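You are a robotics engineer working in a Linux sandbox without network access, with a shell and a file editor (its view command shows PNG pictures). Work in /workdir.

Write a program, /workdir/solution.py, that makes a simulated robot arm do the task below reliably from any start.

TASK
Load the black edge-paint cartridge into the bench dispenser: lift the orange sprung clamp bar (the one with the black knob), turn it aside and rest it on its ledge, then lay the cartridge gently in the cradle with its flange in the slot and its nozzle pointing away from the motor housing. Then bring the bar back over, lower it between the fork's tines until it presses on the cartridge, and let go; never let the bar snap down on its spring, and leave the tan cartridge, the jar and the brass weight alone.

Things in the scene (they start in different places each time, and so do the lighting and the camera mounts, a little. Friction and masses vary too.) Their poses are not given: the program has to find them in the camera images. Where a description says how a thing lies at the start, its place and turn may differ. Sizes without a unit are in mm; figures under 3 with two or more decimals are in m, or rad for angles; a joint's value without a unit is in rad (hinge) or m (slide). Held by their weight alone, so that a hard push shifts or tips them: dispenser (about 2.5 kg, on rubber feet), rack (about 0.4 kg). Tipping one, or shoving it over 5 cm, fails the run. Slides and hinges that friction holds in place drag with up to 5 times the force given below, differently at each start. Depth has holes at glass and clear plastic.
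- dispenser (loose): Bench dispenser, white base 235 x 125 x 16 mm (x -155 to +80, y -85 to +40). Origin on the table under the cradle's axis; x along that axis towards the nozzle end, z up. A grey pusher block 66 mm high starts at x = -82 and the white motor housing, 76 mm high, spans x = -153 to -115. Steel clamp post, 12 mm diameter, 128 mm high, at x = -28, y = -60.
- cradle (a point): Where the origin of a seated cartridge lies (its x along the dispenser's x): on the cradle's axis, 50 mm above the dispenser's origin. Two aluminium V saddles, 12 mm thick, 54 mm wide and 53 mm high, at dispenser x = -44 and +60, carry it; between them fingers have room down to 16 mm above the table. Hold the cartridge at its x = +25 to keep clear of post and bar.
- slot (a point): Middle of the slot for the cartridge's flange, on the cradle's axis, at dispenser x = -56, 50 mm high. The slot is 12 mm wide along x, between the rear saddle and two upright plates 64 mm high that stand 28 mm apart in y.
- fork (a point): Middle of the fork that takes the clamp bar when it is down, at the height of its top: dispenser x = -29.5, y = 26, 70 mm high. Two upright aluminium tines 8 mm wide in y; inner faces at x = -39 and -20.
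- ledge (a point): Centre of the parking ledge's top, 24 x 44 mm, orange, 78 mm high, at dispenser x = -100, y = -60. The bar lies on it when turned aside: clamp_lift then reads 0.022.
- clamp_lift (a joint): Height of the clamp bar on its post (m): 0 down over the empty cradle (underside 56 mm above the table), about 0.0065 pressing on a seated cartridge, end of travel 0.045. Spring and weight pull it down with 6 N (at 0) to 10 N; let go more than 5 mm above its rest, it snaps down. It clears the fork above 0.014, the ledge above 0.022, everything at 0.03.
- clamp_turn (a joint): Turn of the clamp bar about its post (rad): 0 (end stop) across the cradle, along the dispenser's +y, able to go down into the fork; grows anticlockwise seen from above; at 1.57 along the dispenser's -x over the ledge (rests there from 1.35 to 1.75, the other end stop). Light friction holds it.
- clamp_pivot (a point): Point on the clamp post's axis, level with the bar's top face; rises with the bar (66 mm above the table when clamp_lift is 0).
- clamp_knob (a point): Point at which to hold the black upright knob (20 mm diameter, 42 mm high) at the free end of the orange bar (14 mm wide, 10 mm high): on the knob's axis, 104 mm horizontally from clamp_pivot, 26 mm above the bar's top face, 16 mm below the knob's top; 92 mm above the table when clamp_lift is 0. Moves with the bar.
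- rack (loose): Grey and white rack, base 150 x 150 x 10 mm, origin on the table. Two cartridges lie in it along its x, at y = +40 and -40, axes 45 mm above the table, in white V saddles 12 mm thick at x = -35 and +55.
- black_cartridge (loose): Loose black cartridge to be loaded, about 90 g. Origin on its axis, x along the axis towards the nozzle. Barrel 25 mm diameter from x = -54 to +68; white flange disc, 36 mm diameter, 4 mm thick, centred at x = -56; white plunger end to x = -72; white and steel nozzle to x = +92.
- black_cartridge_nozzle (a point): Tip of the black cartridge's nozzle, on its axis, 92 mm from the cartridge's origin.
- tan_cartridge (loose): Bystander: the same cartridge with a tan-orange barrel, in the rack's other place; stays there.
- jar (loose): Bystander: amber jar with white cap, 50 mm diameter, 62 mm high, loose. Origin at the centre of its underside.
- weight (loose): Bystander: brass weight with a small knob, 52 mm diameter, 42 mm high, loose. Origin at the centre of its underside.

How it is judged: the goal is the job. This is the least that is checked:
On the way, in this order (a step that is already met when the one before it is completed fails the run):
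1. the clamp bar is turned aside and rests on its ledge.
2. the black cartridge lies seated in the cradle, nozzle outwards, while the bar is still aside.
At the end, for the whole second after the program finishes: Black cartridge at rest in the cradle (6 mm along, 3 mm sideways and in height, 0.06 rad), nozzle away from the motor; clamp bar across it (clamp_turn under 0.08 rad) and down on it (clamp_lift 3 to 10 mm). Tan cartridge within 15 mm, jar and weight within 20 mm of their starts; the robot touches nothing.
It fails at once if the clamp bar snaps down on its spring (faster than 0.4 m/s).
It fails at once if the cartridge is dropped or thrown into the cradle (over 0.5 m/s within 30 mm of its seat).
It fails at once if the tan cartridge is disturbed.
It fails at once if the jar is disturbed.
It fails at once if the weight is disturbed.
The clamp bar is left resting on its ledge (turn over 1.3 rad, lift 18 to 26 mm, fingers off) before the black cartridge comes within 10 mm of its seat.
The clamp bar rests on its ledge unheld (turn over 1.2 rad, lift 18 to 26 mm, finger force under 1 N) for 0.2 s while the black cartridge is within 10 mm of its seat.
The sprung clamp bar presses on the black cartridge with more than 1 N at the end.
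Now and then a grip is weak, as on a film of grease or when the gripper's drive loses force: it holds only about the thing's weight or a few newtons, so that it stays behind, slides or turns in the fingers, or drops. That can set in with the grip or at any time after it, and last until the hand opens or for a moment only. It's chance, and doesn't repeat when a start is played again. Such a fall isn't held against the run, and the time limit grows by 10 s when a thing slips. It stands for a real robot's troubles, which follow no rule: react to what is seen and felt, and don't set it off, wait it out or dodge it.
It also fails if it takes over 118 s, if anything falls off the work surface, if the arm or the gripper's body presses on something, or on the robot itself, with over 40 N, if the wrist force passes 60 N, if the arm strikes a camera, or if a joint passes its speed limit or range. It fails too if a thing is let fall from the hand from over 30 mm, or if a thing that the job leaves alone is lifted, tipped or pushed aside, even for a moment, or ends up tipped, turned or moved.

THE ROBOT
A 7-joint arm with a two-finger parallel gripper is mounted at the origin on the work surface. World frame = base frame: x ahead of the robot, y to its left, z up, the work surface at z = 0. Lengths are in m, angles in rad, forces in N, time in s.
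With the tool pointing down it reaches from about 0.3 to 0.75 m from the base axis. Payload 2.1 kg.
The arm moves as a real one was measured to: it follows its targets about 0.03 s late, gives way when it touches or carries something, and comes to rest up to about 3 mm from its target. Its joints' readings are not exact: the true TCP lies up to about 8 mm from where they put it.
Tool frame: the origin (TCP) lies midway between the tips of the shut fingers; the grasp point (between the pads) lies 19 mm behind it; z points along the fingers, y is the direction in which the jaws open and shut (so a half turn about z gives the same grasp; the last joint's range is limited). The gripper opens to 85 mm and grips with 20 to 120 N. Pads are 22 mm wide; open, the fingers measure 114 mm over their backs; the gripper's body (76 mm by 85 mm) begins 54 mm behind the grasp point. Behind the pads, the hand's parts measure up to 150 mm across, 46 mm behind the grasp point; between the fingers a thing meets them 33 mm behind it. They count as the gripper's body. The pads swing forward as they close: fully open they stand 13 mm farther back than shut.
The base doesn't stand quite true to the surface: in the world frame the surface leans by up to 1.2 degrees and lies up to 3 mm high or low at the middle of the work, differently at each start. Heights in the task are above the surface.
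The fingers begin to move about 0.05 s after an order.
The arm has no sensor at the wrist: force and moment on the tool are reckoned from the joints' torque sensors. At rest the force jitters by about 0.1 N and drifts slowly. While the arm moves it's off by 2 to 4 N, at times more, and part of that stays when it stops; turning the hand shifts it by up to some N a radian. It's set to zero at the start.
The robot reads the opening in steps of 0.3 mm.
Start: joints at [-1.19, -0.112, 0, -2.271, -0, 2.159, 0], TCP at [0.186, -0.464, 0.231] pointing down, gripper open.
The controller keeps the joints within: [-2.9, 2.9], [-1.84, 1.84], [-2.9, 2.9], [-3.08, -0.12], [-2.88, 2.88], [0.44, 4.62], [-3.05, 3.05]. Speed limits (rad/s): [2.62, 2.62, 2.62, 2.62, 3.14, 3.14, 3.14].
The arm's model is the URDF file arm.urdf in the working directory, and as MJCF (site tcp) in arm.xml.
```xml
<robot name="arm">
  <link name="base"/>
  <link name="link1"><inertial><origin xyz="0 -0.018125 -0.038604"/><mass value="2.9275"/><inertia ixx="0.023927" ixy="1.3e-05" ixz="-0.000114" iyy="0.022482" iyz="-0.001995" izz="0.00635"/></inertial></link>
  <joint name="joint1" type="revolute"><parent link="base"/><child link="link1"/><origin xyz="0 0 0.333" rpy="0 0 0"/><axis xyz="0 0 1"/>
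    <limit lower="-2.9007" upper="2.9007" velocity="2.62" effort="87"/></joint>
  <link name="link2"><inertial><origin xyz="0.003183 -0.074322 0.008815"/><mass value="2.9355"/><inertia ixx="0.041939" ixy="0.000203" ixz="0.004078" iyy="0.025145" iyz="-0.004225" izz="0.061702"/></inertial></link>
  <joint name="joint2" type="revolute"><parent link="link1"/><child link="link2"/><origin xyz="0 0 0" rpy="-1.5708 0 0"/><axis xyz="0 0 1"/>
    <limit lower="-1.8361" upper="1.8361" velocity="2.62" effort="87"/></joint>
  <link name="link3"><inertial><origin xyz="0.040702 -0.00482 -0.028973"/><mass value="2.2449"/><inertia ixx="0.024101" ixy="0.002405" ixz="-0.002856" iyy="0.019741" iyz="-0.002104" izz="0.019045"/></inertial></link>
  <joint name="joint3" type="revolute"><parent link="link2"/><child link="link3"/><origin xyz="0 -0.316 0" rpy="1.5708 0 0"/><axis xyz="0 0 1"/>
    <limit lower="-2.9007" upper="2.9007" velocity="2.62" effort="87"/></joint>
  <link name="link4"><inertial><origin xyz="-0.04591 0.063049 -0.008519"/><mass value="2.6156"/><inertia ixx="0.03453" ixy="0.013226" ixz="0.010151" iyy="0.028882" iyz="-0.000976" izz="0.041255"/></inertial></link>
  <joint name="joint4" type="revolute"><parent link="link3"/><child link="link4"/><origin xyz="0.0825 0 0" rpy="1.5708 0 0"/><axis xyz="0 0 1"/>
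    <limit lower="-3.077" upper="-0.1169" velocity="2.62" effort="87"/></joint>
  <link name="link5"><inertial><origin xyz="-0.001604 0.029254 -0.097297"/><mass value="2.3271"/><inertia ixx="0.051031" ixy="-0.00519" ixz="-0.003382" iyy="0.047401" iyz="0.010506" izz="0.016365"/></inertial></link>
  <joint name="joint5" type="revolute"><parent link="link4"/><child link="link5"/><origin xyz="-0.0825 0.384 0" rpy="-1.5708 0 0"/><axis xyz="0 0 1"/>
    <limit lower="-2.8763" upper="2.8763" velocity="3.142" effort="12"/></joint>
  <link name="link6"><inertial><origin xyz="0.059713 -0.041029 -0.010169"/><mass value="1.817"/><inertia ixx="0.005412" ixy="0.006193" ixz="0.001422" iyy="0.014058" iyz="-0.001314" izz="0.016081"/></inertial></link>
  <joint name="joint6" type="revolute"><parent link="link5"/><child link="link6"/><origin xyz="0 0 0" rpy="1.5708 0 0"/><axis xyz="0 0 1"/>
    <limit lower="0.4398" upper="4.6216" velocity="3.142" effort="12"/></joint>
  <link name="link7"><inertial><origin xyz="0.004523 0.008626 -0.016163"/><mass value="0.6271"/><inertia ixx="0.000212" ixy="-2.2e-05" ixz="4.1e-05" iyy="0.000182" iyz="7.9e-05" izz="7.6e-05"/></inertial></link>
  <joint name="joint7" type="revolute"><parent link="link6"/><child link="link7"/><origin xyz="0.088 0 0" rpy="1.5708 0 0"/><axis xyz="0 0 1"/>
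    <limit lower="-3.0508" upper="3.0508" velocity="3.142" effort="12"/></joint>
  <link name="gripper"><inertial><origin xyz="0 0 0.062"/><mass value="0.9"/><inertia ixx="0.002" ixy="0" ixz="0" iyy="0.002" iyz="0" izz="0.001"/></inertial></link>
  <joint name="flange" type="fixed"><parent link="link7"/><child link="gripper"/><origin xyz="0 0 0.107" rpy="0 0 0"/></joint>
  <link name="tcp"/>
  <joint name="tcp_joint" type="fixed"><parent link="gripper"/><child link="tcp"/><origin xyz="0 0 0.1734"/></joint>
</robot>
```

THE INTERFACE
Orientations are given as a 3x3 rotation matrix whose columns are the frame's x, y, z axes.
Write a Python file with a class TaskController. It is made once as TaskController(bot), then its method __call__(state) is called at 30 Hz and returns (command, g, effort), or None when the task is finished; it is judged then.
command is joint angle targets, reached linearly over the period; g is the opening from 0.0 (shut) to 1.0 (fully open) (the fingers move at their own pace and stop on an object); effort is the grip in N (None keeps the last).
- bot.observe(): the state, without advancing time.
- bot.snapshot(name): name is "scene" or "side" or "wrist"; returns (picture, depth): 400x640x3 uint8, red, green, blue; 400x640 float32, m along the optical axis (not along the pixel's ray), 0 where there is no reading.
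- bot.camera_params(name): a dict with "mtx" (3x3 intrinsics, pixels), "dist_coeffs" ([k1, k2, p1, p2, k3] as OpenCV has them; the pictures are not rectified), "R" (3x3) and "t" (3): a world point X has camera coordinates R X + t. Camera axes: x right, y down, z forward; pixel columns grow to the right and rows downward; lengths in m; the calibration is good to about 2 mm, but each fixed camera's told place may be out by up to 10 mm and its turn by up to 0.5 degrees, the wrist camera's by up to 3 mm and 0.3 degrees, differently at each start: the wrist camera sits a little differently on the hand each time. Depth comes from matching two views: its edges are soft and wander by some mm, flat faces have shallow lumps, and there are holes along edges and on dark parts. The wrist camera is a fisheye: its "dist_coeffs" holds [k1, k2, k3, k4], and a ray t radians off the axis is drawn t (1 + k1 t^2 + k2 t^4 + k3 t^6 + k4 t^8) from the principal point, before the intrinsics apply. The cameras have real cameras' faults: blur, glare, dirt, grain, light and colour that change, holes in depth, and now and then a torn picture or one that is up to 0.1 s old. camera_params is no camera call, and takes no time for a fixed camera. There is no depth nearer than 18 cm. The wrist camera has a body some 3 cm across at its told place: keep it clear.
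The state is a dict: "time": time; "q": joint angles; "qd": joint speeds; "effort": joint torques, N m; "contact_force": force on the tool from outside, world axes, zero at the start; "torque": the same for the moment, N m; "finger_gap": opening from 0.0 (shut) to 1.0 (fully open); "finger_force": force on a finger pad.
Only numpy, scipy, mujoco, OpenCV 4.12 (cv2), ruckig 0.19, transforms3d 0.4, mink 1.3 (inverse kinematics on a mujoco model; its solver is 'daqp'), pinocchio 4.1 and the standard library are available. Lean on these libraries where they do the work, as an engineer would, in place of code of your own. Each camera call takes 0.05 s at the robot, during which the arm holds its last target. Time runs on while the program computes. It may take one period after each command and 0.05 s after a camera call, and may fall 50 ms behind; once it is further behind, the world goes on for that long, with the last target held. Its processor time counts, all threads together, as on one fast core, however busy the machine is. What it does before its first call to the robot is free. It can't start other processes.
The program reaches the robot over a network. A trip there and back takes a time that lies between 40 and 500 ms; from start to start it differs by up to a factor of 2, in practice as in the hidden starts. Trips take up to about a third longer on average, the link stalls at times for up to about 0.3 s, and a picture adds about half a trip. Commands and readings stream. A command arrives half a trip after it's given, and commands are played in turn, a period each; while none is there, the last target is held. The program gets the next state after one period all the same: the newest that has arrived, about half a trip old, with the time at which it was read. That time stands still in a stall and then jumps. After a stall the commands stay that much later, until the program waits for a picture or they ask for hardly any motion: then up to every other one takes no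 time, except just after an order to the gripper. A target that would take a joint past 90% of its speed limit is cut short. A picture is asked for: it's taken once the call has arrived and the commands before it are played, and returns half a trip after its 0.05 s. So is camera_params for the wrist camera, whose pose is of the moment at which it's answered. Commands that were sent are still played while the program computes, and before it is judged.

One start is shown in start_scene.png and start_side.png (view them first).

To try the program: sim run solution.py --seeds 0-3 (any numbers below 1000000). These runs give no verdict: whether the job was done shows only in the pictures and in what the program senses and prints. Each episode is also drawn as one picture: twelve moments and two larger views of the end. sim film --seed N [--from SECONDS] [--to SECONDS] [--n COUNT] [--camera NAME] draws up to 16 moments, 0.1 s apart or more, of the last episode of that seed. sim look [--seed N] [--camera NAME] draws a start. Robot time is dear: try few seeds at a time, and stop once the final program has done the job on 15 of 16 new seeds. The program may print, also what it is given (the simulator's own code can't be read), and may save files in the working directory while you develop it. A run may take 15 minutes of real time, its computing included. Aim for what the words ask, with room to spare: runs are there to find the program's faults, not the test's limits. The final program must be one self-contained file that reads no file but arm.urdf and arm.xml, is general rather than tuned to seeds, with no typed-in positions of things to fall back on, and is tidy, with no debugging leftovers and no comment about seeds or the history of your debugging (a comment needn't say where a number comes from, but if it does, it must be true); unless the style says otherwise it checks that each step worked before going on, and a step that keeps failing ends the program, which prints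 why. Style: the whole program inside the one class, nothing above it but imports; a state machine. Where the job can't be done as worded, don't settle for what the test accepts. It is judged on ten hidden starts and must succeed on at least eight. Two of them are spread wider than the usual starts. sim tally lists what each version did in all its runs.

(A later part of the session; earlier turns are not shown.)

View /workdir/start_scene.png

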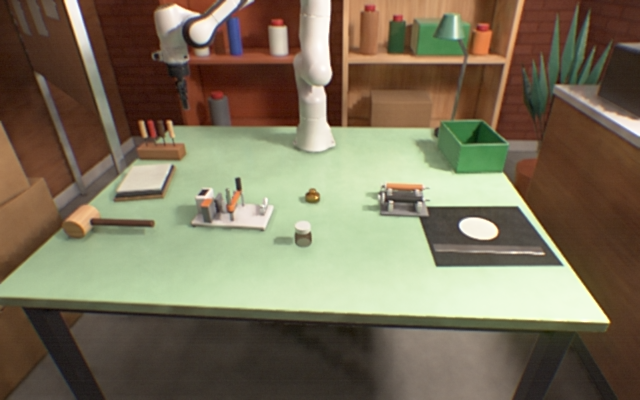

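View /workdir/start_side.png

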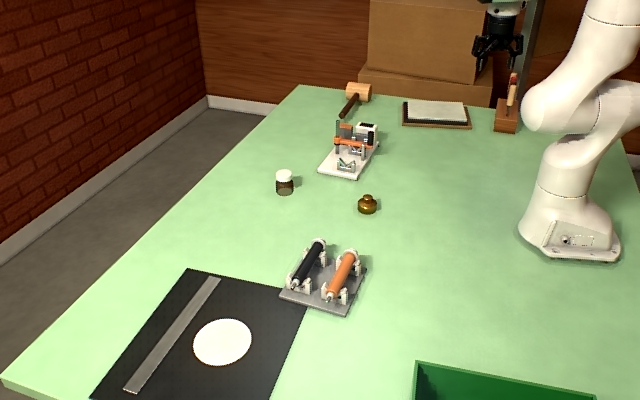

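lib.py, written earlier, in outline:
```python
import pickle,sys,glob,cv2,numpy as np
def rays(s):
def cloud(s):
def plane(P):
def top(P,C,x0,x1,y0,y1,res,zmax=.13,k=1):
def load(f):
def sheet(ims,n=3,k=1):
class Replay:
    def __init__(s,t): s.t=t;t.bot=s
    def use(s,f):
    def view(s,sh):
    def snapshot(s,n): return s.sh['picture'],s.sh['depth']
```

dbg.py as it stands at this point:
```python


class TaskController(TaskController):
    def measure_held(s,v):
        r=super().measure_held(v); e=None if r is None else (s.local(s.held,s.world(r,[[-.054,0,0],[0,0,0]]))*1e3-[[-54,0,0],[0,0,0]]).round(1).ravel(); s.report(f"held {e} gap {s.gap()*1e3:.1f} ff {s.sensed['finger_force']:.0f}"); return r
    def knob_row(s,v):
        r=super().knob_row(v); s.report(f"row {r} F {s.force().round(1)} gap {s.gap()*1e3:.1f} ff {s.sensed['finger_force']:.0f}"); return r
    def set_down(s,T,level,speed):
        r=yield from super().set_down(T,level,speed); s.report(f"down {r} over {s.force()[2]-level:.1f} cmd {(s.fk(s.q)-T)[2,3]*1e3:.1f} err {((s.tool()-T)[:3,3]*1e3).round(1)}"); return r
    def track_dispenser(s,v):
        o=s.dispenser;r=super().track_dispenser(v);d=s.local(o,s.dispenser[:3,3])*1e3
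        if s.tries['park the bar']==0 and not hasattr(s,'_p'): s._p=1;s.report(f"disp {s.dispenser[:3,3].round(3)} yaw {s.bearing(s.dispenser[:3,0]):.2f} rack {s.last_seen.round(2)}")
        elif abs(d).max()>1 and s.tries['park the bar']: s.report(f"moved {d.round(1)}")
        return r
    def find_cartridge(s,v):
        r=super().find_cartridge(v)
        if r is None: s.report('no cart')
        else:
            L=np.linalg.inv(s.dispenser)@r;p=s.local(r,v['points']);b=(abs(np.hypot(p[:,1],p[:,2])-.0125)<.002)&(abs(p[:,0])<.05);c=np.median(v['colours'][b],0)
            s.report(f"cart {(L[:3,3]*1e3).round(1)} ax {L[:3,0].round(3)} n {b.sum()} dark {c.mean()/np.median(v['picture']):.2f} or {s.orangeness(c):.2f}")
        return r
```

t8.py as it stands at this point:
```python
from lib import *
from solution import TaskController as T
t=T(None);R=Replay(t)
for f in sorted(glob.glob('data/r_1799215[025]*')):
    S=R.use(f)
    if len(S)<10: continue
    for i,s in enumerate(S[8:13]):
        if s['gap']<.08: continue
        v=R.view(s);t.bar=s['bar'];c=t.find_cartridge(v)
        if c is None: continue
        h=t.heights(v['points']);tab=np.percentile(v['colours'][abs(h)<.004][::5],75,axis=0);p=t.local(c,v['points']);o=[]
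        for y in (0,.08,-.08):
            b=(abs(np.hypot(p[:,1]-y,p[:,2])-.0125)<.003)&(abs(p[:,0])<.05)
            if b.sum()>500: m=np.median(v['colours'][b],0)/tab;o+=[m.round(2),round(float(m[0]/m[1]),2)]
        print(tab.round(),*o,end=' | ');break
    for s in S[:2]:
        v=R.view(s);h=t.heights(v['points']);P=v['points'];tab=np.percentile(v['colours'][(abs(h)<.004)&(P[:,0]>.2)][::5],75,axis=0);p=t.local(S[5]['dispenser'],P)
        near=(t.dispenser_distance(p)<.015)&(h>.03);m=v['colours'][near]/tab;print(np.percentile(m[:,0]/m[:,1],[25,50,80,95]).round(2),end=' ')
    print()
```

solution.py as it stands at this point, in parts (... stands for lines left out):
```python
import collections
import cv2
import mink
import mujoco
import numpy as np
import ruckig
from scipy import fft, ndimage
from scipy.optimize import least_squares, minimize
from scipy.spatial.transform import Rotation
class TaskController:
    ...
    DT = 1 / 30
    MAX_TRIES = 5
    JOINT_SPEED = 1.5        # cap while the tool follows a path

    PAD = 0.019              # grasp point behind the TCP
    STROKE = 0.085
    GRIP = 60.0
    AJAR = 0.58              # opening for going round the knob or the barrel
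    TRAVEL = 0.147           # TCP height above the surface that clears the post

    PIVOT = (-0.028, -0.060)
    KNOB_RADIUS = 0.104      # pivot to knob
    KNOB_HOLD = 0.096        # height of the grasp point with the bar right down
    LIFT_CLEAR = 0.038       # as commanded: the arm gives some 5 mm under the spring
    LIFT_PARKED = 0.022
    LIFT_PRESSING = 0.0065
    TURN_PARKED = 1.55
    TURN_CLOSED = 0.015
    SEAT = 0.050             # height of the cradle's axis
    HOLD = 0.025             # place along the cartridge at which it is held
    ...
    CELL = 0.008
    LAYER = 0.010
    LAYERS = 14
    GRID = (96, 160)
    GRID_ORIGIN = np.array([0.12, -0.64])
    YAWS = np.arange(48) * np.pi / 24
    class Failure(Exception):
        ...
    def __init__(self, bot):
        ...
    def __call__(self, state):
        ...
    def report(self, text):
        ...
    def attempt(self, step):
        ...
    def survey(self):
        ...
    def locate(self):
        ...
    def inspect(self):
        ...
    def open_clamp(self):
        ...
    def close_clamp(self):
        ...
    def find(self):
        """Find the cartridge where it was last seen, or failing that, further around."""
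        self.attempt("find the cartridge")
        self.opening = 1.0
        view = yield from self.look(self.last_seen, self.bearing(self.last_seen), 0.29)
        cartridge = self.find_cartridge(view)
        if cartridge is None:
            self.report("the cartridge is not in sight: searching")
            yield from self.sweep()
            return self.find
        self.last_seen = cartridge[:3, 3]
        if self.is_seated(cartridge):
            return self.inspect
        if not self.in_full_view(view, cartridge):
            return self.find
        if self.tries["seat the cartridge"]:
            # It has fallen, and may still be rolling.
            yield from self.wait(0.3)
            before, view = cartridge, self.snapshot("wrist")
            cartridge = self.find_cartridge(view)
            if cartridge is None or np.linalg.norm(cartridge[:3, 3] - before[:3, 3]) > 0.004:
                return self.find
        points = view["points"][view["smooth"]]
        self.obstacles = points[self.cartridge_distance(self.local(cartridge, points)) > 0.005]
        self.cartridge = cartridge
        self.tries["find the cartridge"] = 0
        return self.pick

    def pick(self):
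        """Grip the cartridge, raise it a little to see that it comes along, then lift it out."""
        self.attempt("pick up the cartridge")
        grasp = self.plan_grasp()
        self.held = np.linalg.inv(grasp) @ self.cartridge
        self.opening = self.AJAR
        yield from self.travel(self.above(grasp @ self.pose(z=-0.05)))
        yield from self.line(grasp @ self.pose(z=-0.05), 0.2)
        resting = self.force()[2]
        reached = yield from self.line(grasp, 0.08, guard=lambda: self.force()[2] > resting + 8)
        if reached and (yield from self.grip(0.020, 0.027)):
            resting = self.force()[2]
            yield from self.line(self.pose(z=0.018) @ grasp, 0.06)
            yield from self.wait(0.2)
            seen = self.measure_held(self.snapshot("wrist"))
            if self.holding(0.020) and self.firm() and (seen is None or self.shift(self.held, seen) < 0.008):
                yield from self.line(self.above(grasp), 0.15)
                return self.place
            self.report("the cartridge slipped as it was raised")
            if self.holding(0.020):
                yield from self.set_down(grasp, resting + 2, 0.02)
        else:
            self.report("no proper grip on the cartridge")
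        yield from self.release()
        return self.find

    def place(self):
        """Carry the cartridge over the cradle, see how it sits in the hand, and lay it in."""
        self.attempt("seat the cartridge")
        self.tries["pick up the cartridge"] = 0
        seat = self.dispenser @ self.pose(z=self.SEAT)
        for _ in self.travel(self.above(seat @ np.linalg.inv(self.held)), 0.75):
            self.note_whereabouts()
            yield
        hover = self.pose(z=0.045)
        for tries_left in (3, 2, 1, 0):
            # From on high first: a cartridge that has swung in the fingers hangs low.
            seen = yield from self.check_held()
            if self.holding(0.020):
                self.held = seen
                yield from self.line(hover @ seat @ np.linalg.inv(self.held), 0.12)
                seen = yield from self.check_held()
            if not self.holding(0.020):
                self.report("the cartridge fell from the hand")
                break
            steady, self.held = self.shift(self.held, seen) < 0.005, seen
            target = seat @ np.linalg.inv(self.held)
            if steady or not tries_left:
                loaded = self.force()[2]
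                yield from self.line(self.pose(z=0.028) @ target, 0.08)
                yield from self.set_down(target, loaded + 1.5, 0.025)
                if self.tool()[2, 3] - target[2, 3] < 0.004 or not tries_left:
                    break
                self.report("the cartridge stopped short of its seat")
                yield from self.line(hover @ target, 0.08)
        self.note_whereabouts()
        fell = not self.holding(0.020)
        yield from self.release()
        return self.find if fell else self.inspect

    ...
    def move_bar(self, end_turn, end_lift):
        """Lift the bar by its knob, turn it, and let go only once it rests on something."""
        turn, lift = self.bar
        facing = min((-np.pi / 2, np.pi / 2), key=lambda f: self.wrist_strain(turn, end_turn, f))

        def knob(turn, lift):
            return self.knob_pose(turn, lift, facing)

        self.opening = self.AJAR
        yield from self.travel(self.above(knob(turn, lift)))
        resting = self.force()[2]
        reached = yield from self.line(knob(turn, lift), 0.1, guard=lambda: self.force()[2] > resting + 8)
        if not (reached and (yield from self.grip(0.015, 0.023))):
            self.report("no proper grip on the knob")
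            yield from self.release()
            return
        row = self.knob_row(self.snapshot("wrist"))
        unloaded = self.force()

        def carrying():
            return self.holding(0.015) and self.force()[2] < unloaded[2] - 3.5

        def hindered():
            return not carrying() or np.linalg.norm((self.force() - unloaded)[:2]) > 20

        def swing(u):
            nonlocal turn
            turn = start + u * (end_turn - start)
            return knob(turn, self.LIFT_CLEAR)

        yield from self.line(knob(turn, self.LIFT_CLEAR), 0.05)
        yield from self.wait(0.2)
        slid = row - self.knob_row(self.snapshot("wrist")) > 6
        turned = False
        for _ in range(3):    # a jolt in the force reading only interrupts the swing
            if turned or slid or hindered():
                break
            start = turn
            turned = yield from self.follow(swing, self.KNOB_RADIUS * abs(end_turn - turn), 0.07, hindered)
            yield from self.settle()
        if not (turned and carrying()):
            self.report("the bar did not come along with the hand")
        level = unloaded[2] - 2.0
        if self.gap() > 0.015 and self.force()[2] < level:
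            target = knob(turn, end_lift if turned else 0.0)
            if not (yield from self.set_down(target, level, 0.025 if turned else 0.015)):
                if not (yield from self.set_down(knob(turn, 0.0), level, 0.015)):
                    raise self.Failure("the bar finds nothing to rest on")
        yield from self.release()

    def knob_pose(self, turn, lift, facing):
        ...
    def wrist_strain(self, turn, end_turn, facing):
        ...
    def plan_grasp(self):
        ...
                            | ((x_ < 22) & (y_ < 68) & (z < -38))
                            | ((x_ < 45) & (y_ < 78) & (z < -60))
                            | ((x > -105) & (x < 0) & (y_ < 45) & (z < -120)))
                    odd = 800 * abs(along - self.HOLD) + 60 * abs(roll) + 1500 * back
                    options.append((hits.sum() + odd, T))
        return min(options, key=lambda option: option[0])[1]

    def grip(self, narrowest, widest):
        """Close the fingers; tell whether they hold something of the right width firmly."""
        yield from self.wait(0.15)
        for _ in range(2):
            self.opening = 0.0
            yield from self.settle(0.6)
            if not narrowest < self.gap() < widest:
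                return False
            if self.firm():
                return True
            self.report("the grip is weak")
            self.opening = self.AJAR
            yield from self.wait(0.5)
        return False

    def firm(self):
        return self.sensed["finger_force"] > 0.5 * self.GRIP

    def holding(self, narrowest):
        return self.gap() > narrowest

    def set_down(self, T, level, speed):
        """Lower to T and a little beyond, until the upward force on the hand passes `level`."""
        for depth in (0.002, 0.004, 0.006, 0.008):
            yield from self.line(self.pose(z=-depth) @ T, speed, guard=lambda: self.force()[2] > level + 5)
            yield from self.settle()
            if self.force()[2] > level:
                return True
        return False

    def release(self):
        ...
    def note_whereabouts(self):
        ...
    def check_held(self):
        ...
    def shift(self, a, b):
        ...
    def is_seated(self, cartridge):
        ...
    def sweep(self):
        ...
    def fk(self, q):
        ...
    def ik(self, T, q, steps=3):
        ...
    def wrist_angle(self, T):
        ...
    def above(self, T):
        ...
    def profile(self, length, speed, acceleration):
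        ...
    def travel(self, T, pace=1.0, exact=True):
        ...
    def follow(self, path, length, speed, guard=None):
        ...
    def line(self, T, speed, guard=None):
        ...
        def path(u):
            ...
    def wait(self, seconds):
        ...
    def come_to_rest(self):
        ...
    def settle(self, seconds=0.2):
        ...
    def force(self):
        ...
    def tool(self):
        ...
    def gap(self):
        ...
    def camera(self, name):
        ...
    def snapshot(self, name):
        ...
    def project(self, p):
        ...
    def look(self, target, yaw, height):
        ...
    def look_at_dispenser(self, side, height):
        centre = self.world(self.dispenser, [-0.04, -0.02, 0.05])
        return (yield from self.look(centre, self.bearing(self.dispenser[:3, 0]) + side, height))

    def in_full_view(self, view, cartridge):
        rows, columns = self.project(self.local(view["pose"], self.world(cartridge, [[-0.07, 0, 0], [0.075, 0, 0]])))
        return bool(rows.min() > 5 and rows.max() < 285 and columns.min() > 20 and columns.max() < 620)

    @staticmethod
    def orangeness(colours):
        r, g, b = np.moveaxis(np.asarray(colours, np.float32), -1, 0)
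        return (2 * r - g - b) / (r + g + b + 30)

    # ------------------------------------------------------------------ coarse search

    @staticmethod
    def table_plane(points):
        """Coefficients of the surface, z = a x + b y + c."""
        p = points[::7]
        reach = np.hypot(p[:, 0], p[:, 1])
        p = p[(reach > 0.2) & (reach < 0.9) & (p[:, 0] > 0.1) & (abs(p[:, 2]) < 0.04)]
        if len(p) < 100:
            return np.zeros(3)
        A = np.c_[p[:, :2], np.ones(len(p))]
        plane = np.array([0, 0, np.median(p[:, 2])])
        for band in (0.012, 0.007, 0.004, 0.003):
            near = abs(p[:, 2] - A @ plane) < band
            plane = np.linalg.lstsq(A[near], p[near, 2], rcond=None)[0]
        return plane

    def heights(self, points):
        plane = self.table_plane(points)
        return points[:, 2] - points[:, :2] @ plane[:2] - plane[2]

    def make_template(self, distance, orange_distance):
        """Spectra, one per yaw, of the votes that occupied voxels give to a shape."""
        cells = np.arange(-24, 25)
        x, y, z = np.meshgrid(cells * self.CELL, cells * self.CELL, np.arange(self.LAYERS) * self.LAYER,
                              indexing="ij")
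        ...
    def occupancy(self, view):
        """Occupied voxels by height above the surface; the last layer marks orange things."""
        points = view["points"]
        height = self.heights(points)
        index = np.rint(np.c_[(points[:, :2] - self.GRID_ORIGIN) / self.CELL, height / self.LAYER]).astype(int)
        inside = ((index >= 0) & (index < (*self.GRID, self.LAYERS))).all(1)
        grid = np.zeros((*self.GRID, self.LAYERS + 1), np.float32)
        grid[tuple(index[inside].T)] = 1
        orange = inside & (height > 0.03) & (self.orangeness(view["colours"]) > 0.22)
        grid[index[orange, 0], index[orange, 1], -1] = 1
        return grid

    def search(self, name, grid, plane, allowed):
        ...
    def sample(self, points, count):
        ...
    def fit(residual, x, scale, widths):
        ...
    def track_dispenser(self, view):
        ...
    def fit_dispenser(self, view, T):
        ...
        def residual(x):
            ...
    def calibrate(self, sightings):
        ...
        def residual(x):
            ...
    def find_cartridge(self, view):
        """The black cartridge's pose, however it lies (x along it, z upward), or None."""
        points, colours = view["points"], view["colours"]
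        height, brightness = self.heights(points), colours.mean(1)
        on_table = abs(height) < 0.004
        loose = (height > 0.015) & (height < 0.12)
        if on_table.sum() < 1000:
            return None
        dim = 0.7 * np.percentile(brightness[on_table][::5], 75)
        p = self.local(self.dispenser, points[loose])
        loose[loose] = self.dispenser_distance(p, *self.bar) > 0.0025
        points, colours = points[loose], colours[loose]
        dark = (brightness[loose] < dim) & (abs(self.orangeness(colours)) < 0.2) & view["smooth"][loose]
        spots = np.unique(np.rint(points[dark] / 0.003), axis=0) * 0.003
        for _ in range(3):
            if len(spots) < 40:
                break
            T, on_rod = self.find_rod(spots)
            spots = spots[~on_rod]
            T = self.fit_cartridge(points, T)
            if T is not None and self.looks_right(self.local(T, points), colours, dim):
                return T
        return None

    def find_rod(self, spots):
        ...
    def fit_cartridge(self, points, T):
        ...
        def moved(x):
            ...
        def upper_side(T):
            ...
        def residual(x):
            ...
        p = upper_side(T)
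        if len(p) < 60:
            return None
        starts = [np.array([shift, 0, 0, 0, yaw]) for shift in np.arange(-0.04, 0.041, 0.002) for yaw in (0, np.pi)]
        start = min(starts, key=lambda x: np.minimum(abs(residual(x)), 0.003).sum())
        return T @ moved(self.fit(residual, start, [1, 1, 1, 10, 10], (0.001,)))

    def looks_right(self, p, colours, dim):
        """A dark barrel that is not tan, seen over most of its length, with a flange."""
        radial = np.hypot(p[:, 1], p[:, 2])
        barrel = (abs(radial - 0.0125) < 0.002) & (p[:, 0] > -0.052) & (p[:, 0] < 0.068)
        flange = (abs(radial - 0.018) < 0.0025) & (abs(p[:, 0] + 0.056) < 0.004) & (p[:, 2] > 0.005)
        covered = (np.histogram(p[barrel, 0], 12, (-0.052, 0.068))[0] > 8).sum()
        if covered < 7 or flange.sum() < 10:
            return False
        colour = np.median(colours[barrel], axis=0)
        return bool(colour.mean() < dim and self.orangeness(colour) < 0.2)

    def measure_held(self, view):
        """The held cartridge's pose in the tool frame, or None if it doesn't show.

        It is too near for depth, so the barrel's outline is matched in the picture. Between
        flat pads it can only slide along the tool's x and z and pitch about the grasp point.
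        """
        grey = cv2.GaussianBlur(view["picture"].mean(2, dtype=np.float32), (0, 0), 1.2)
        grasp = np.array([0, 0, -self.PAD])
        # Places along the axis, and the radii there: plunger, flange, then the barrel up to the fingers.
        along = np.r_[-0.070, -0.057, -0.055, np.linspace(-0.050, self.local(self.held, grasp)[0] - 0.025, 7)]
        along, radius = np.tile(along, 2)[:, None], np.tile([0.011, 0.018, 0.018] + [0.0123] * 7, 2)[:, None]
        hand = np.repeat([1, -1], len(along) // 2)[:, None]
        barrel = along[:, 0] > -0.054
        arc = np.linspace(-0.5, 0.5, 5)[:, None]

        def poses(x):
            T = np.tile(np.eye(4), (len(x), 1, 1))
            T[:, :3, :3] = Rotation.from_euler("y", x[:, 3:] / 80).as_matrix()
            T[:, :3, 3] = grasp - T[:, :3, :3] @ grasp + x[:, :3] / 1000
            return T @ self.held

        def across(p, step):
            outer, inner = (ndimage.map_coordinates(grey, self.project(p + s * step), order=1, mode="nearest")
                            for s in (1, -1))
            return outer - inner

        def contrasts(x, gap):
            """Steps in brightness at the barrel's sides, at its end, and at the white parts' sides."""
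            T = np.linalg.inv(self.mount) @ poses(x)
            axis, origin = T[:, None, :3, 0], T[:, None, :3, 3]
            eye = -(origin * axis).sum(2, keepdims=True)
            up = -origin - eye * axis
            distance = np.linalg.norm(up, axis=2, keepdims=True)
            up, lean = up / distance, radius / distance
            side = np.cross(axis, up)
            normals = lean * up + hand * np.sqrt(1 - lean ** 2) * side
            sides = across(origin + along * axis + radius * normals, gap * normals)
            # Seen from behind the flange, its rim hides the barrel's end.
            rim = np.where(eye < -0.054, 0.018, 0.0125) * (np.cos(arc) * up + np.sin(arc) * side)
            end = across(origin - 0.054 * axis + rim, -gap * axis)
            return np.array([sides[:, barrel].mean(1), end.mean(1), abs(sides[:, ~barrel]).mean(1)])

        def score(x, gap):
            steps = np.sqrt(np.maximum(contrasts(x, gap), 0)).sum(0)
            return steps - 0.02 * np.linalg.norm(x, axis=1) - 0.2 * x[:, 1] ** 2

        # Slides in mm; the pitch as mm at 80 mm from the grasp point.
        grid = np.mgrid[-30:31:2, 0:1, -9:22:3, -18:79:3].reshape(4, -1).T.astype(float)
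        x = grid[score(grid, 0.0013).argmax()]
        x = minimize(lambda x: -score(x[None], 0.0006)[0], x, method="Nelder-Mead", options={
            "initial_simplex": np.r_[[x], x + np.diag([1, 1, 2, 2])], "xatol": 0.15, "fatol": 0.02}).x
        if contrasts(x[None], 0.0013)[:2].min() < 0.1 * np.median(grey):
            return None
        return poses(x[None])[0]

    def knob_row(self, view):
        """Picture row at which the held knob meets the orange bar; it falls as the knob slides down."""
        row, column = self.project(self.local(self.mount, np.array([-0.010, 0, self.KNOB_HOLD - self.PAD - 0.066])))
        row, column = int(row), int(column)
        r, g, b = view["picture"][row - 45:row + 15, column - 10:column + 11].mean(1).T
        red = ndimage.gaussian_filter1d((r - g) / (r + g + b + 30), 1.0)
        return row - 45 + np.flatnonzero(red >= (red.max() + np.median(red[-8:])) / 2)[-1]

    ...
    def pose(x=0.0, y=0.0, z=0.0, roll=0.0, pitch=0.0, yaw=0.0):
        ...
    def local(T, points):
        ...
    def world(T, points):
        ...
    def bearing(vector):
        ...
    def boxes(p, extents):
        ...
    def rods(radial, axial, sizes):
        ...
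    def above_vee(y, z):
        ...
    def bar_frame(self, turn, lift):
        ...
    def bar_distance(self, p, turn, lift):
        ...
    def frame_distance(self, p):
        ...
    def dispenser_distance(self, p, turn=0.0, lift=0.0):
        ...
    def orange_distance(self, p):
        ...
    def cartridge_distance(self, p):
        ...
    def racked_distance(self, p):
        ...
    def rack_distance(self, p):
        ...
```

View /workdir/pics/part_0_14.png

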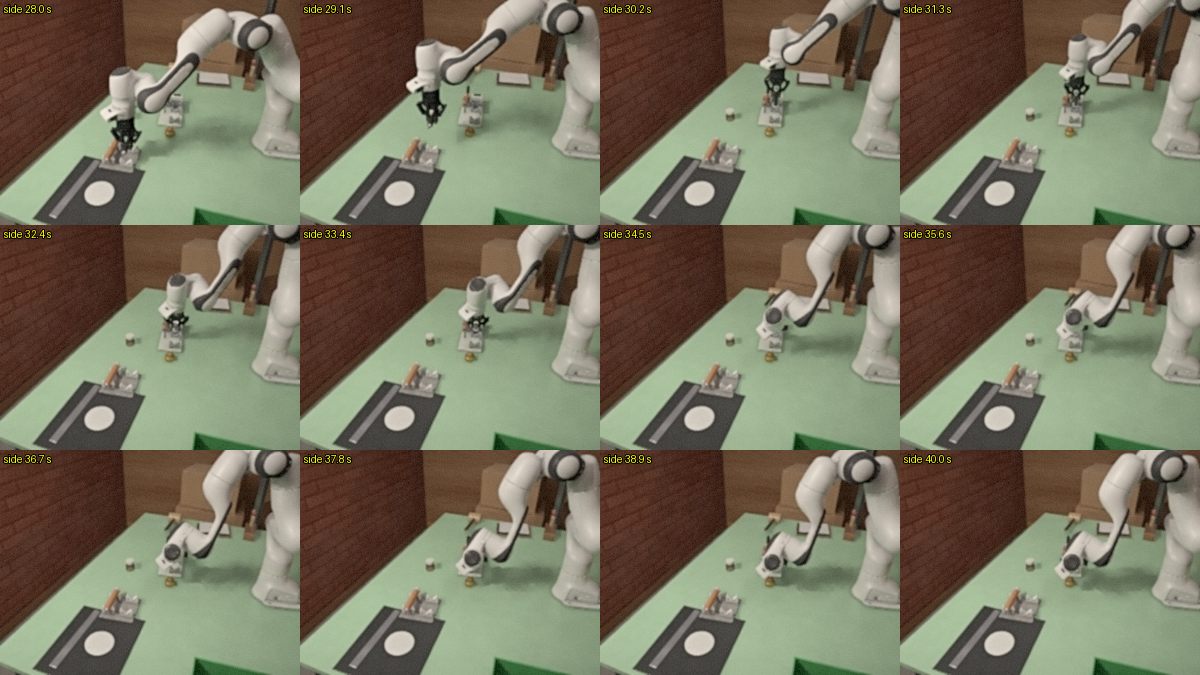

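```bash
cd /workdir; cat > t9.py <<'E'
from lib import *
import time
from solution import TaskController as T
t=T(None);R=Replay(t);ims=[];S=R.use('data/r_1799215558_23428.pkl')
for s in [s for s in S if 27<s['t']<37]:
    v=R.view(s);t.held=s['held'];t0=time.time();h=t.measure_held(v);print(None if h is None else (np.arcsin(h[2,0]),h[:3,3]),time.time()-t0);im=np.clip(v['picture']*1.3,0,255).astype('uint8')
    if h is not None:
      for x,r in [(-.054,.0125),(-.03,.0125),(-.01,.0125),(-.058,.018),(-.07,.011)]:
        a=np.linspace(0,6.28,30);p=t.local(t.mount,t.world(h,np.c_[a*0+x,r*np.cos(a),r*np.sin(a)]));rr,cc=t.project(p)
        for y,c in zip(rr,cc): cv2.circle(im,(int(c),int(y)),1,(255,0,0),-1)
    ims.append(im[:,200:520])
sheet(ims[:6],3,1.7)
E
python t9.py
```

View /workdir/pics/m.png

```text
(np.float64(0.03279516300076885), array([-0.0267, -0.0001, -0.0163])) 0.12278628349304199
(np.float64(-0.45643671138224123), array([0.0051, 0.0002, 0.0077])) 0.12488341331481934
(np.float64(-0.8846705628718317), array([-0.0014,  0.0002,  0.0043])) 0.11939549446105957
(np.float64(-0.8837246751189736), array([-0.0014,  0.0001,  0.0043])) 0.12003612518310547
(np.float64(-1.0087497152303433), array([-0.0025, -0.0001,  0.0146])) 0.12098860740661621
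(np.float64(-1.1145059789390963), array([-0.0066, -0.0001,  0.0128])) 0.13167762756347656
(np.float64(-1.0161714768184715), array([-0.0029, -0.0001,  0.014 ])) 0.11039161682128906
```

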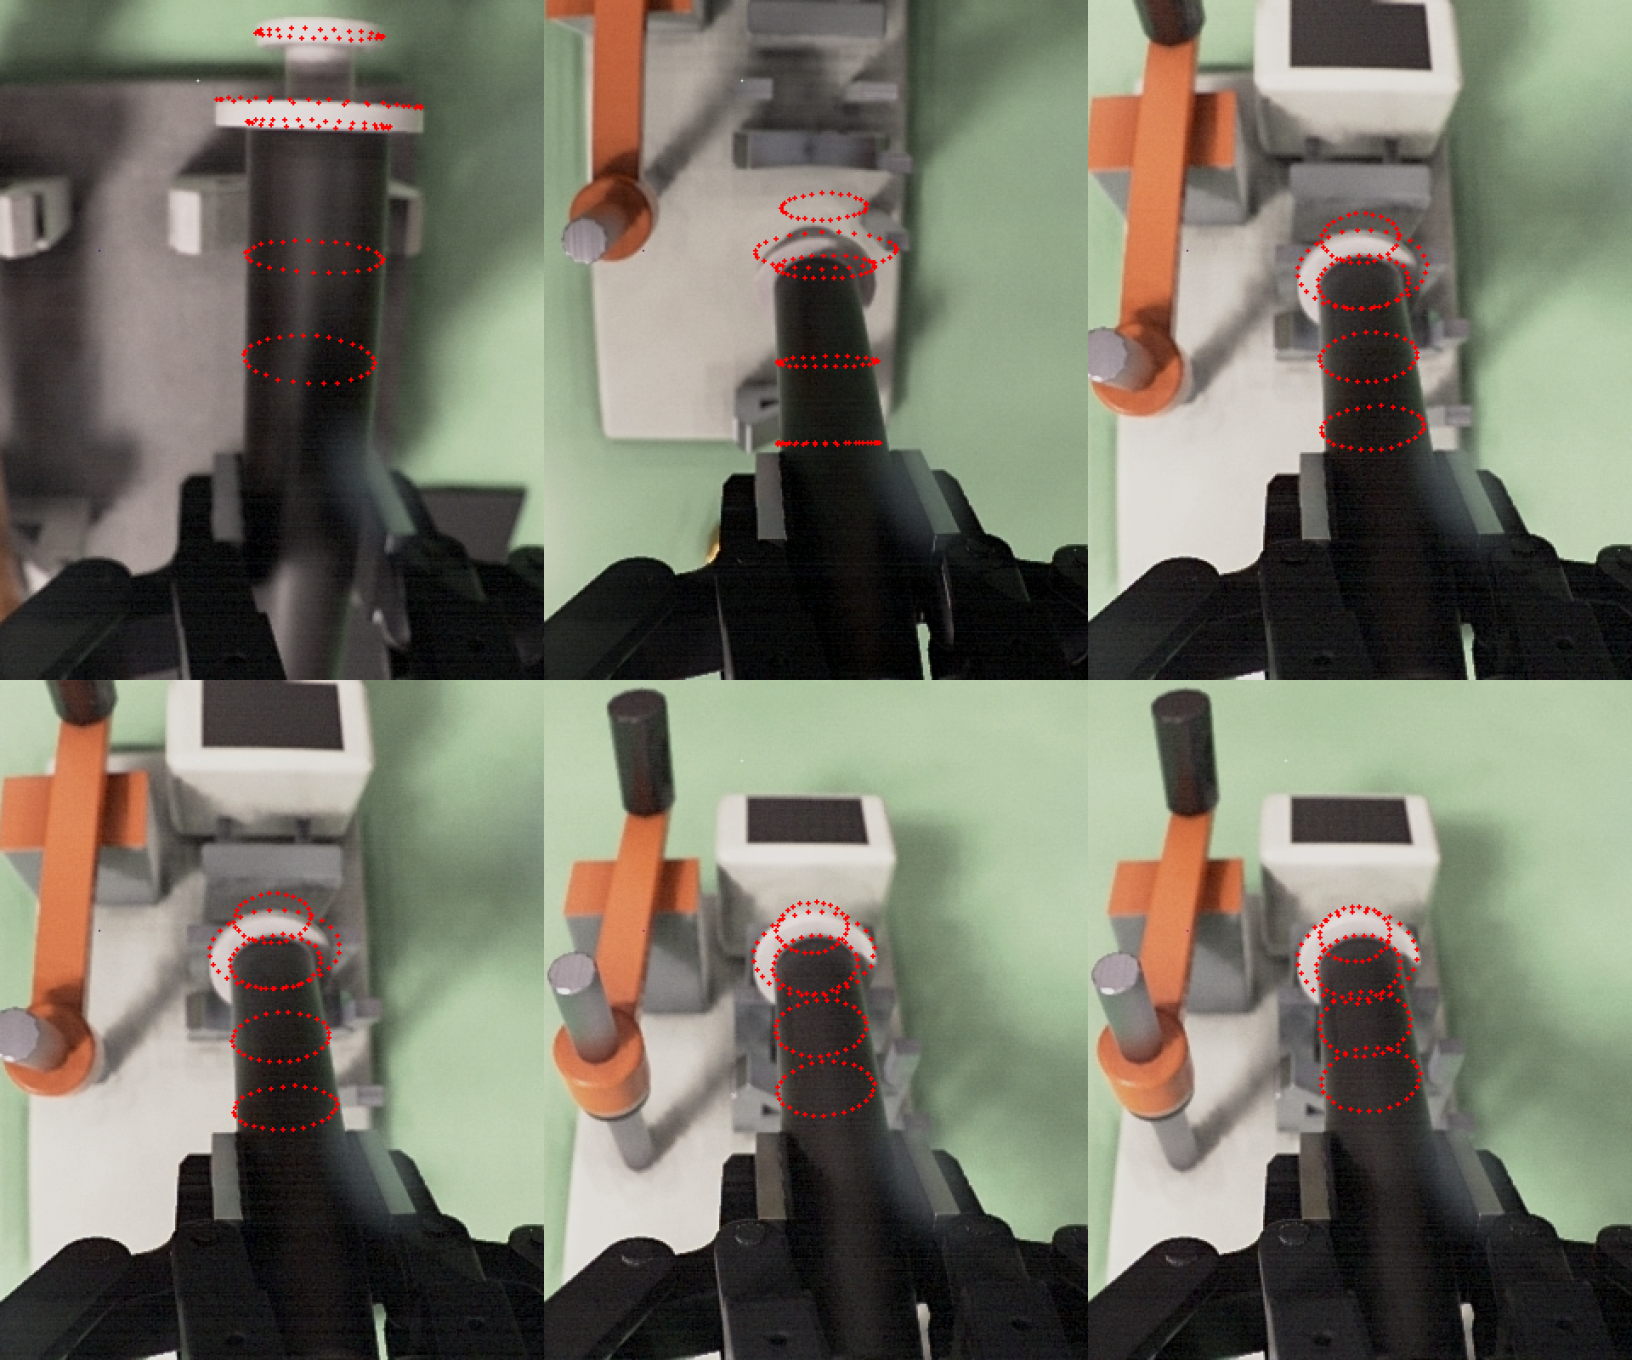

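```bash
cd /workdir; python - <<'E'
s=open('solution.py').read()
def rep(a,b):
    global s
    assert s.count(a)==1,a
    s=s.replace(a,b)
a=s.index("        grid = np.mgrid[-30");b=s.index("    def knob_row")
s=s[:a]+'''        grid = np.mgrid[-30:31:2, 0:1, -9:22:3, -18:97:3].reshape(4, -1).T.astype(float)
        rough = score(grid, 0.0013)
        fits = []
        for band in np.unique(grid[:, 3] // 24):
            x = grid[np.where(grid[:, 3] // 24 == band, rough, -np.inf).argmax()]
            fits.append(minimize(lambda x: -score(x[None], 0.0006)[0], x, method="Nelder-Mead", options={
                "initial_simplex": np.r_[[x], x + np.diag([1, 1, 2, 2])], "xatol": 0.2, "fatol": 0.03}))
        x = min(fits, key=lambda fit: fit.fun).x[None]
        T = poses(x)[0]
        distinct = contrasts(x, 0.0013)[:2].min() > 0.1 * np.median(grey)
        return T if distinct and T[0, 0] > np.cos(1.25) else None

'''+s[b:]
rep("steps - 0.02 * np.linalg.norm(x, axis=1) -","steps - 0.03 * np.minimum(np.linalg.norm(x, axis=1), 15) -")
rep('''    @staticmethod
    def orangeness(colours):
        r, g, b = np.moveaxis(np.asarray(colours, np.float32), -1, 0)
        return (2 * r - g - b) / (r + g + b + 30)

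''','''    @staticmethod
    def is_black(tints):
        """Tints are colours as multiples of the surface's colour, which takes the lighting out."""
        return (tints.max(-1) < 0.68) & (tints[..., 0] < 1.6 * tints[..., 1])

    @staticmethod
    def is_orange(tints):
        return tints[..., 0] > 1.5 * tints[..., 1]

''')
rep('''    def heights(self, points):
        plane = self.table_plane(points)
        return points[:, 2] - points[:, :2] @ plane[:2] - plane[2]
''','''    def against_surface(self, view):
        """The heights of a view's points above the surface, and their tints."""
        points, colours = view["points"], view["colours"]
        plane = self.table_plane(points)
        height = points[:, 2] - points[:, :2] @ plane[:2] - plane[2]
        surface = colours[abs(height) < 0.004][::5]
        reference = np.percentile(surface, 75, axis=0) if len(surface) else np.full(3, 128.0)
        return height, colours / np.maximum(reference, 1)
''')
rep('''        points = view["points"]
        height = self.heights(points)
''','''        points = view["points"]
        height, tints = self.against_surface(view)
''')
rep('(self.orangeness(view["colours"]) > 0.22)','self.is_orange(tints)')
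a=s.index('        points, colours = view["points"], view["colours"]\n        height, brightness');b=s.index("        spots = np.unique")
s=s[:a]+'''        points = view["points"]
        height, tints = self.against_surface(view)
        loose = (height > 0.015) & (height < 0.12)
        loose[loose] = self.dispenser_distance(self.local(self.dispenser, points[loose]), *self.bar) > 0.0025
        points, tints = points[loose], tints[loose]
        dark = self.is_black(tints) & view["smooth"][loose]
'''+s[b:]
rep("self.local(T, points), colours, dim)","self.local(T, points), tints)")
rep("def looks_right(self, p, colours, dim):","def looks_right(self, p, tints):")
rep('"""A dark barrel that is not tan, seen','"""A black barrel, seen')
rep('''        if covered < 7 or flange.sum() < 10:
            return False
        colour = np.median(colours[barrel], axis=0)
        return bool(colour.mean() < dim and self.orangeness(colour) < 0.2)
''','''        return covered >= 7 and flange.sum() >= 10 and self.is_black(np.median(tints[barrel], axis=0))
''')
rep('''        """Lower to T and a little beyond, until the upward force on the hand passes `level`."""
        for depth in (0.002, 0.004, 0.006, 0.008):
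            yield from self.line(self.pose(z=-depth) @ T, speed, guard=lambda: self.force()[2] > level + 5)
            yield from self.settle()
            if self.force()[2] > level:
                return True
        return False
''','''        """Lower to T and a little beyond, until the upward force passes `level` or the hand is empty."""
        def unburdened(margin):
            return self.force()[2] > level + margin or not self.holding(self.KNOB_GAP[0])

        for depth in (0.002, 0.004, 0.006, 0.008):
            yield from self.line(self.pose(z=-depth) @ T, speed, guard=lambda: unburdened(5))
            yield from self.settle()
            if unburdened(0):
                return True
        return False
''')
rep('''    TRAVEL = 0.147''','''    KNOB_GAP = (0.015, 0.023)      # finger gaps that mean the thing is held
    BARREL_GAP = (0.020, 0.027)
    TRAVEL = 0.147''')
s=s.replace("self.holding(self.KNOB_GAP[0])","self.holding(self.KNOB_GAP)").replace("self.holding(0.020)","self.holding(self.BARREL_GAP)").replace("self.holding(0.015)","self.holding(self.KNOB_GAP)").replace("self.gap() > 0.015 and","self.holding(self.KNOB_GAP) and")
rep("self.grip(0.020, 0.027)","self.grip(self.BARREL_GAP)");rep("self.grip(0.015, 0.023)","self.grip(self.KNOB_GAP)")
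rep("def grip(self, narrowest, widest):","def grip(self, gaps):");rep("if not narrowest < self.gap() < widest:","if not gaps[0] < self.gap() < gaps[1]:")
rep('''    def holding(self, narrowest):
        return self.gap() > narrowest''','''    def holding(self, gaps):
        return self.gap() > gaps[0]''')
rep('''        yield from self.settle()
            if unburdened(0)''','''        yield from self.settle()
            if unburdened(0)''')
rep('''                if self.tool()[2, 3] - target[2, 3] < 0.004 or not tries_left:
''','''                short = self.holding(self.BARREL_GAP) and self.tool()[2, 3] - target[2, 3] > 0.004
                if not (short and tries_left):
''')
open('solution.py','w').write(s)
d=open('dbg.py').read()
d=d.replace("c=np.median(v['colours'][b],0)","c=np.median(s.against_surface(v)[1][b],0)").replace("dark {c.mean()/np.median(v['picture']):.2f} or {s.orangeness(c):.2f}","tint {c.round(2)}")
open('dbg.py','w').write(d)
E
OMP_NUM_THREADS=1 python t9.py; cat > t10.py <<'E'
from lib import *
from solution import TaskController as T
t=T(None);R=Replay(t)
for f in sorted(glob.glob('data/r_1799215[025]*')):
    S=R.use(f)
    if len(S)<10: continue
    g=sum(t.occupancy(R.view(s)) for s in S[:2]);D=t.search('dispenser',g,np.zeros(3),lambda xy:True);print(t.local(S[5]['dispenser'],D[:3,3]).round(3),end=' ')
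    for s in S[7:]:
        v=R.view(s);t.bar=s['bar'];t.held=s['held']
        if s['gap']>.08: print('C' if t.find_cartridge(v) is not None else '-',end='')
        elif .02<s['gap']<.026: h=t.measure_held(v);print('',None if h is None else round(t.shift(t.held,h)*1e3,1),end=' ')
    print()
E
python t10.py
```

```text
(np.float64(0.021838601936244224), array([-0.0265, -0.0001, -0.0168])) 0.37009263038635254
(np.float64(-1.1446694273496718), array([-0.0081, -0.0001,  0.0106])) 0.318744421005249
(np.float64(-0.8993527662126353), array([-0.0017,  0.0002,  0.0047])) 0.336561918258667
(np.float64(-0.8984685577340531), array([-0.0019,  0.0002,  0.0035])) 0.28102946281433105
(np.float64(-0.8845776800799615), array([-0.0011,  0.0002,  0.0042])) 0.2646770477294922
(np.float64(-1.0346021237911147), array([-0.0033, -0.0002,  0.0159])) 0.24048566818237305
(np.float64(-1.0167925585283177), array([-0.0029, -0.0001,  0.0142])) 0.24601435661315918
[-0.004 -0.005 -0.007] -C 1.6  1.2  1.0 CC
[-0.01   0.011 -0.008] -CC 1.3  1.2  1.0 CC
[ 0.008  0.008 -0.004] -C 1.5  1.6  1.3 CC
[ 0.002  0.003 -0.004] -C 0.9  0.9  0.3 CC
[ 0.006 -0.002 -0.005] -C 0.6  None  None --CC 0.8  0.5  0.4 CC
[ 0.004 -0.004 -0.013] --C 6.2  5.8  0.6 CC
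[ 0.001 -0.009 -0.007] -C 2.4 CC 3.7  2.2  2.4 CC
[-0.001  0.006 -0.007] -C 2.3  2.3  1.1 CCC
[ 0.001  0.01  -0.001] -C 3.6  None  None --CCC 0.9  0.9  0.8 CC
[ 0.004 -0.003 -0.012] -C 1.4  1.4  1.0 CCC
[ 0.009 -0.001 -0.005] -C 2.4  92.5  17.4  0.9  0.3  2.1  0.9 CC
[ 0.001  0.001 -0.007] -C 20.5 C 2.7  1.1  1.2 CC
```

```bash
cd /workdir; cat > t11.py <<'E'
from lib import *
from solution import TaskController as T
t=T(None);R=Replay(t);ims=[];S=R.use('data/r_1799215558_23428.pkl')
for s in [s for s in S if 28<s['t']<37]:
    v=R.view(s);t.held=s['held'];h=t.measure_held(v);P=v['points'];P=P[t.dispenser_distance(t.local(t.dispenser,P),*s['bar'])>.004];p=t.local(t.tool(),P);p=p[(abs(p[:,1])<.019)&(p[:,2]<.1)]
    im=np.zeros((450,600,3),'uint8')
    for a in p*3000: cv2.circle(im,(int(380+a[0]),int(130+a[2])),1,(255,255,255),-1)
    for x,r in [(-.054,.018),(-.058,.018),(-.03,.0125),(0,.0125),(.03,.0125)]:
        a,b=t.world(h,[[x,0,r],[x,0,-r]])*3000;cv2.line(im,(int(380+a[0]),int(130+a[2])),(int(380+b[0]),int(130+b[2])),(255,0,0))
    cv2.circle(im,(380,130-57),5,(0,255,0));ims.append(im);print(len(p))
sheet(ims,3,.9)
E
python t11.py
```

View /workdir/pics/m.png

```text
3172
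3252
3192
3275
3271
3272
```

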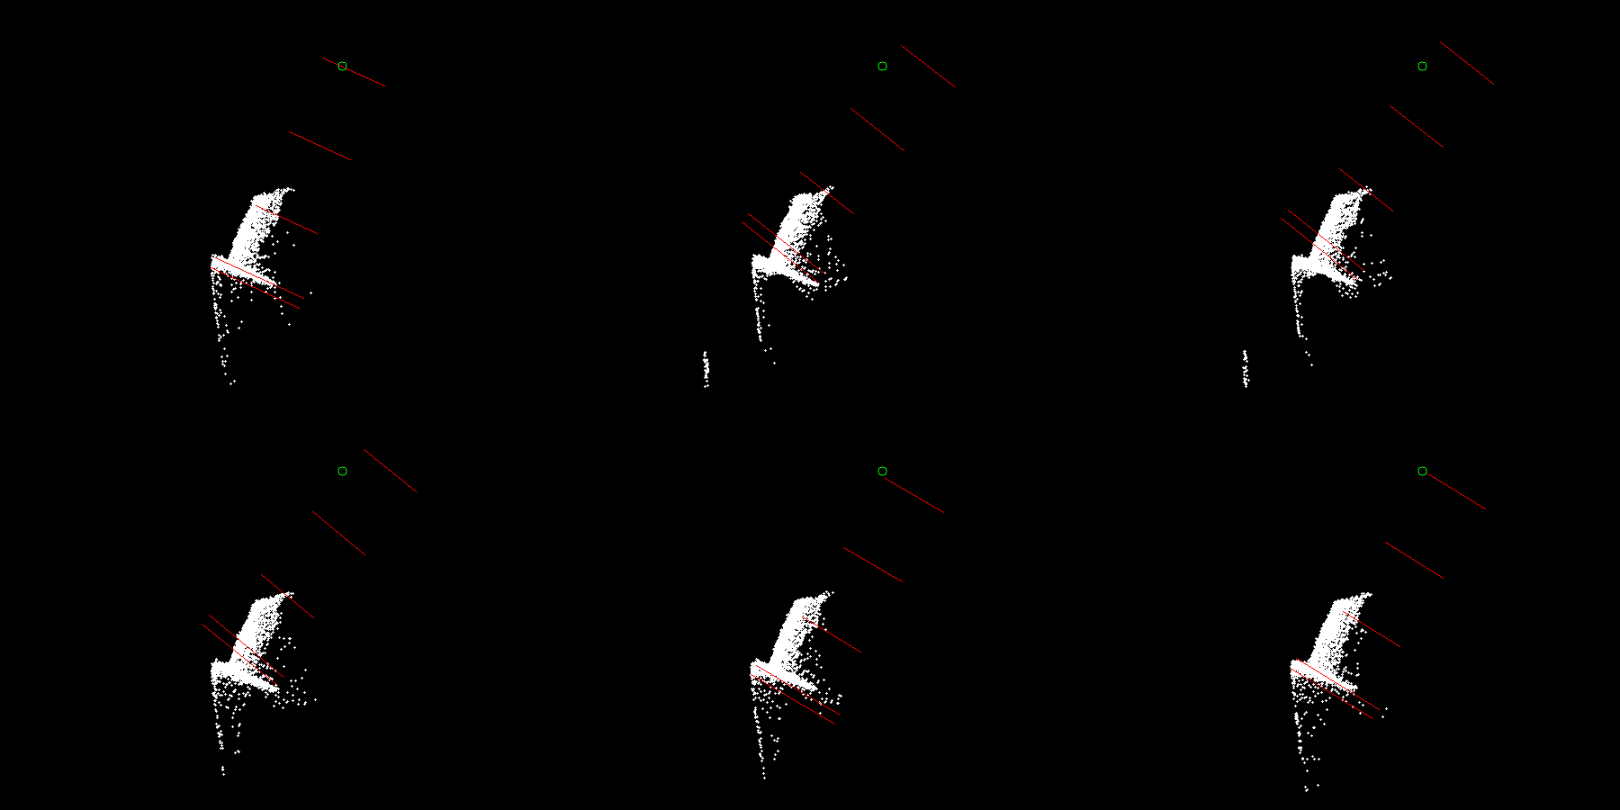

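```bash
cd /workdir; python - <<'E'
s=open('solution.py').read()
def rep(a,b):
    global s
    assert s.count(a)==1,a
    s=s.replace(a,b)
rep('''        T = poses(x)[0]
        distinct = contrasts(x, 0.0013)[:2].min() > 0.1 * np.median(grey)
        return T if distinct and T[0, 0] > np.cos(1.25) else None
''','''        if contrasts(x, 0.0013)[:2].min() < 0.1 * np.median(grey):
            return None
        T = self.refine_hanging(view, poses(x)[0])
        return T if T[0, 0] > np.cos(1.3) else None

    def refine_hanging(self, view, T):
        """A cartridge that has swung flange down reaches into the depth range: fit it there."""
        if T[2, 0] > -0.3:
            return T
        points = view["points"][view["smooth"]]
        p = self.local(view["pose"] @ np.linalg.inv(self.mount) @ T, points)
        near = self.cartridge_distance(p) < 0.015
        near[near] = self.dispenser_distance(self.local(self.dispenser, points[near]), *self.bar) > 0.004
        p = self.sample(p[near], 800)
        if len(p) < 300:
            return T

        def moved(x):
            return self.pose(x[0] - 0.05, 0, x[1], pitch=x[2]) @ self.pose(0.05)

        def residual(x):
            return np.r_[self.cartridge_distance(self.local(moved(x), p)), 0.01 * x[2]]
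        starts = [np.array([shift, 0, 0]) for shift in np.arange(-0.015, 0.016, 0.003)]
        fits = [self.fit(residual, x, [1, 1, 30], (0.001,)) for x in starts]
        return T @ moved(min(fits, key=lambda x: np.minimum(abs(residual(x)), 0.003).sum()))
''')
rep("It is too near for depth, so","As gripped it is too near for depth, so")
open('solution.py','w').write(s)
E
OMP_NUM_THREADS=1 python t9.py; python t11.py
```

View /workdir/pics/m.png

```text
(np.float64(0.021838601936244224), array([-0.0265, -0.0001, -0.0168])) 0.3535168170928955
(np.float64(-1.1637930003323762), array([-0.0096, -0.0001,  0.0098])) 0.3907952308654785
(np.float64(-1.1672842321349), array([-0.0096,  0.0002,  0.0096])) 0.5414719581604004
(np.float64(-1.1688248181657905), array([-0.0096,  0.0002,  0.0095])) 0.40369701385498047
(np.float64(-1.1697945435116077), array([-0.0097,  0.0002,  0.0096])) 0.446765661239624
(np.float64(-1.172124725865295), array([-0.0098, -0.0002,  0.0095])) 0.37963390350341797
(np.float64(-1.1640309183637338), array([-0.0095, -0.0001,  0.0097])) 0.3659214973449707
3172
3252
3192
3275
3271
3272
```

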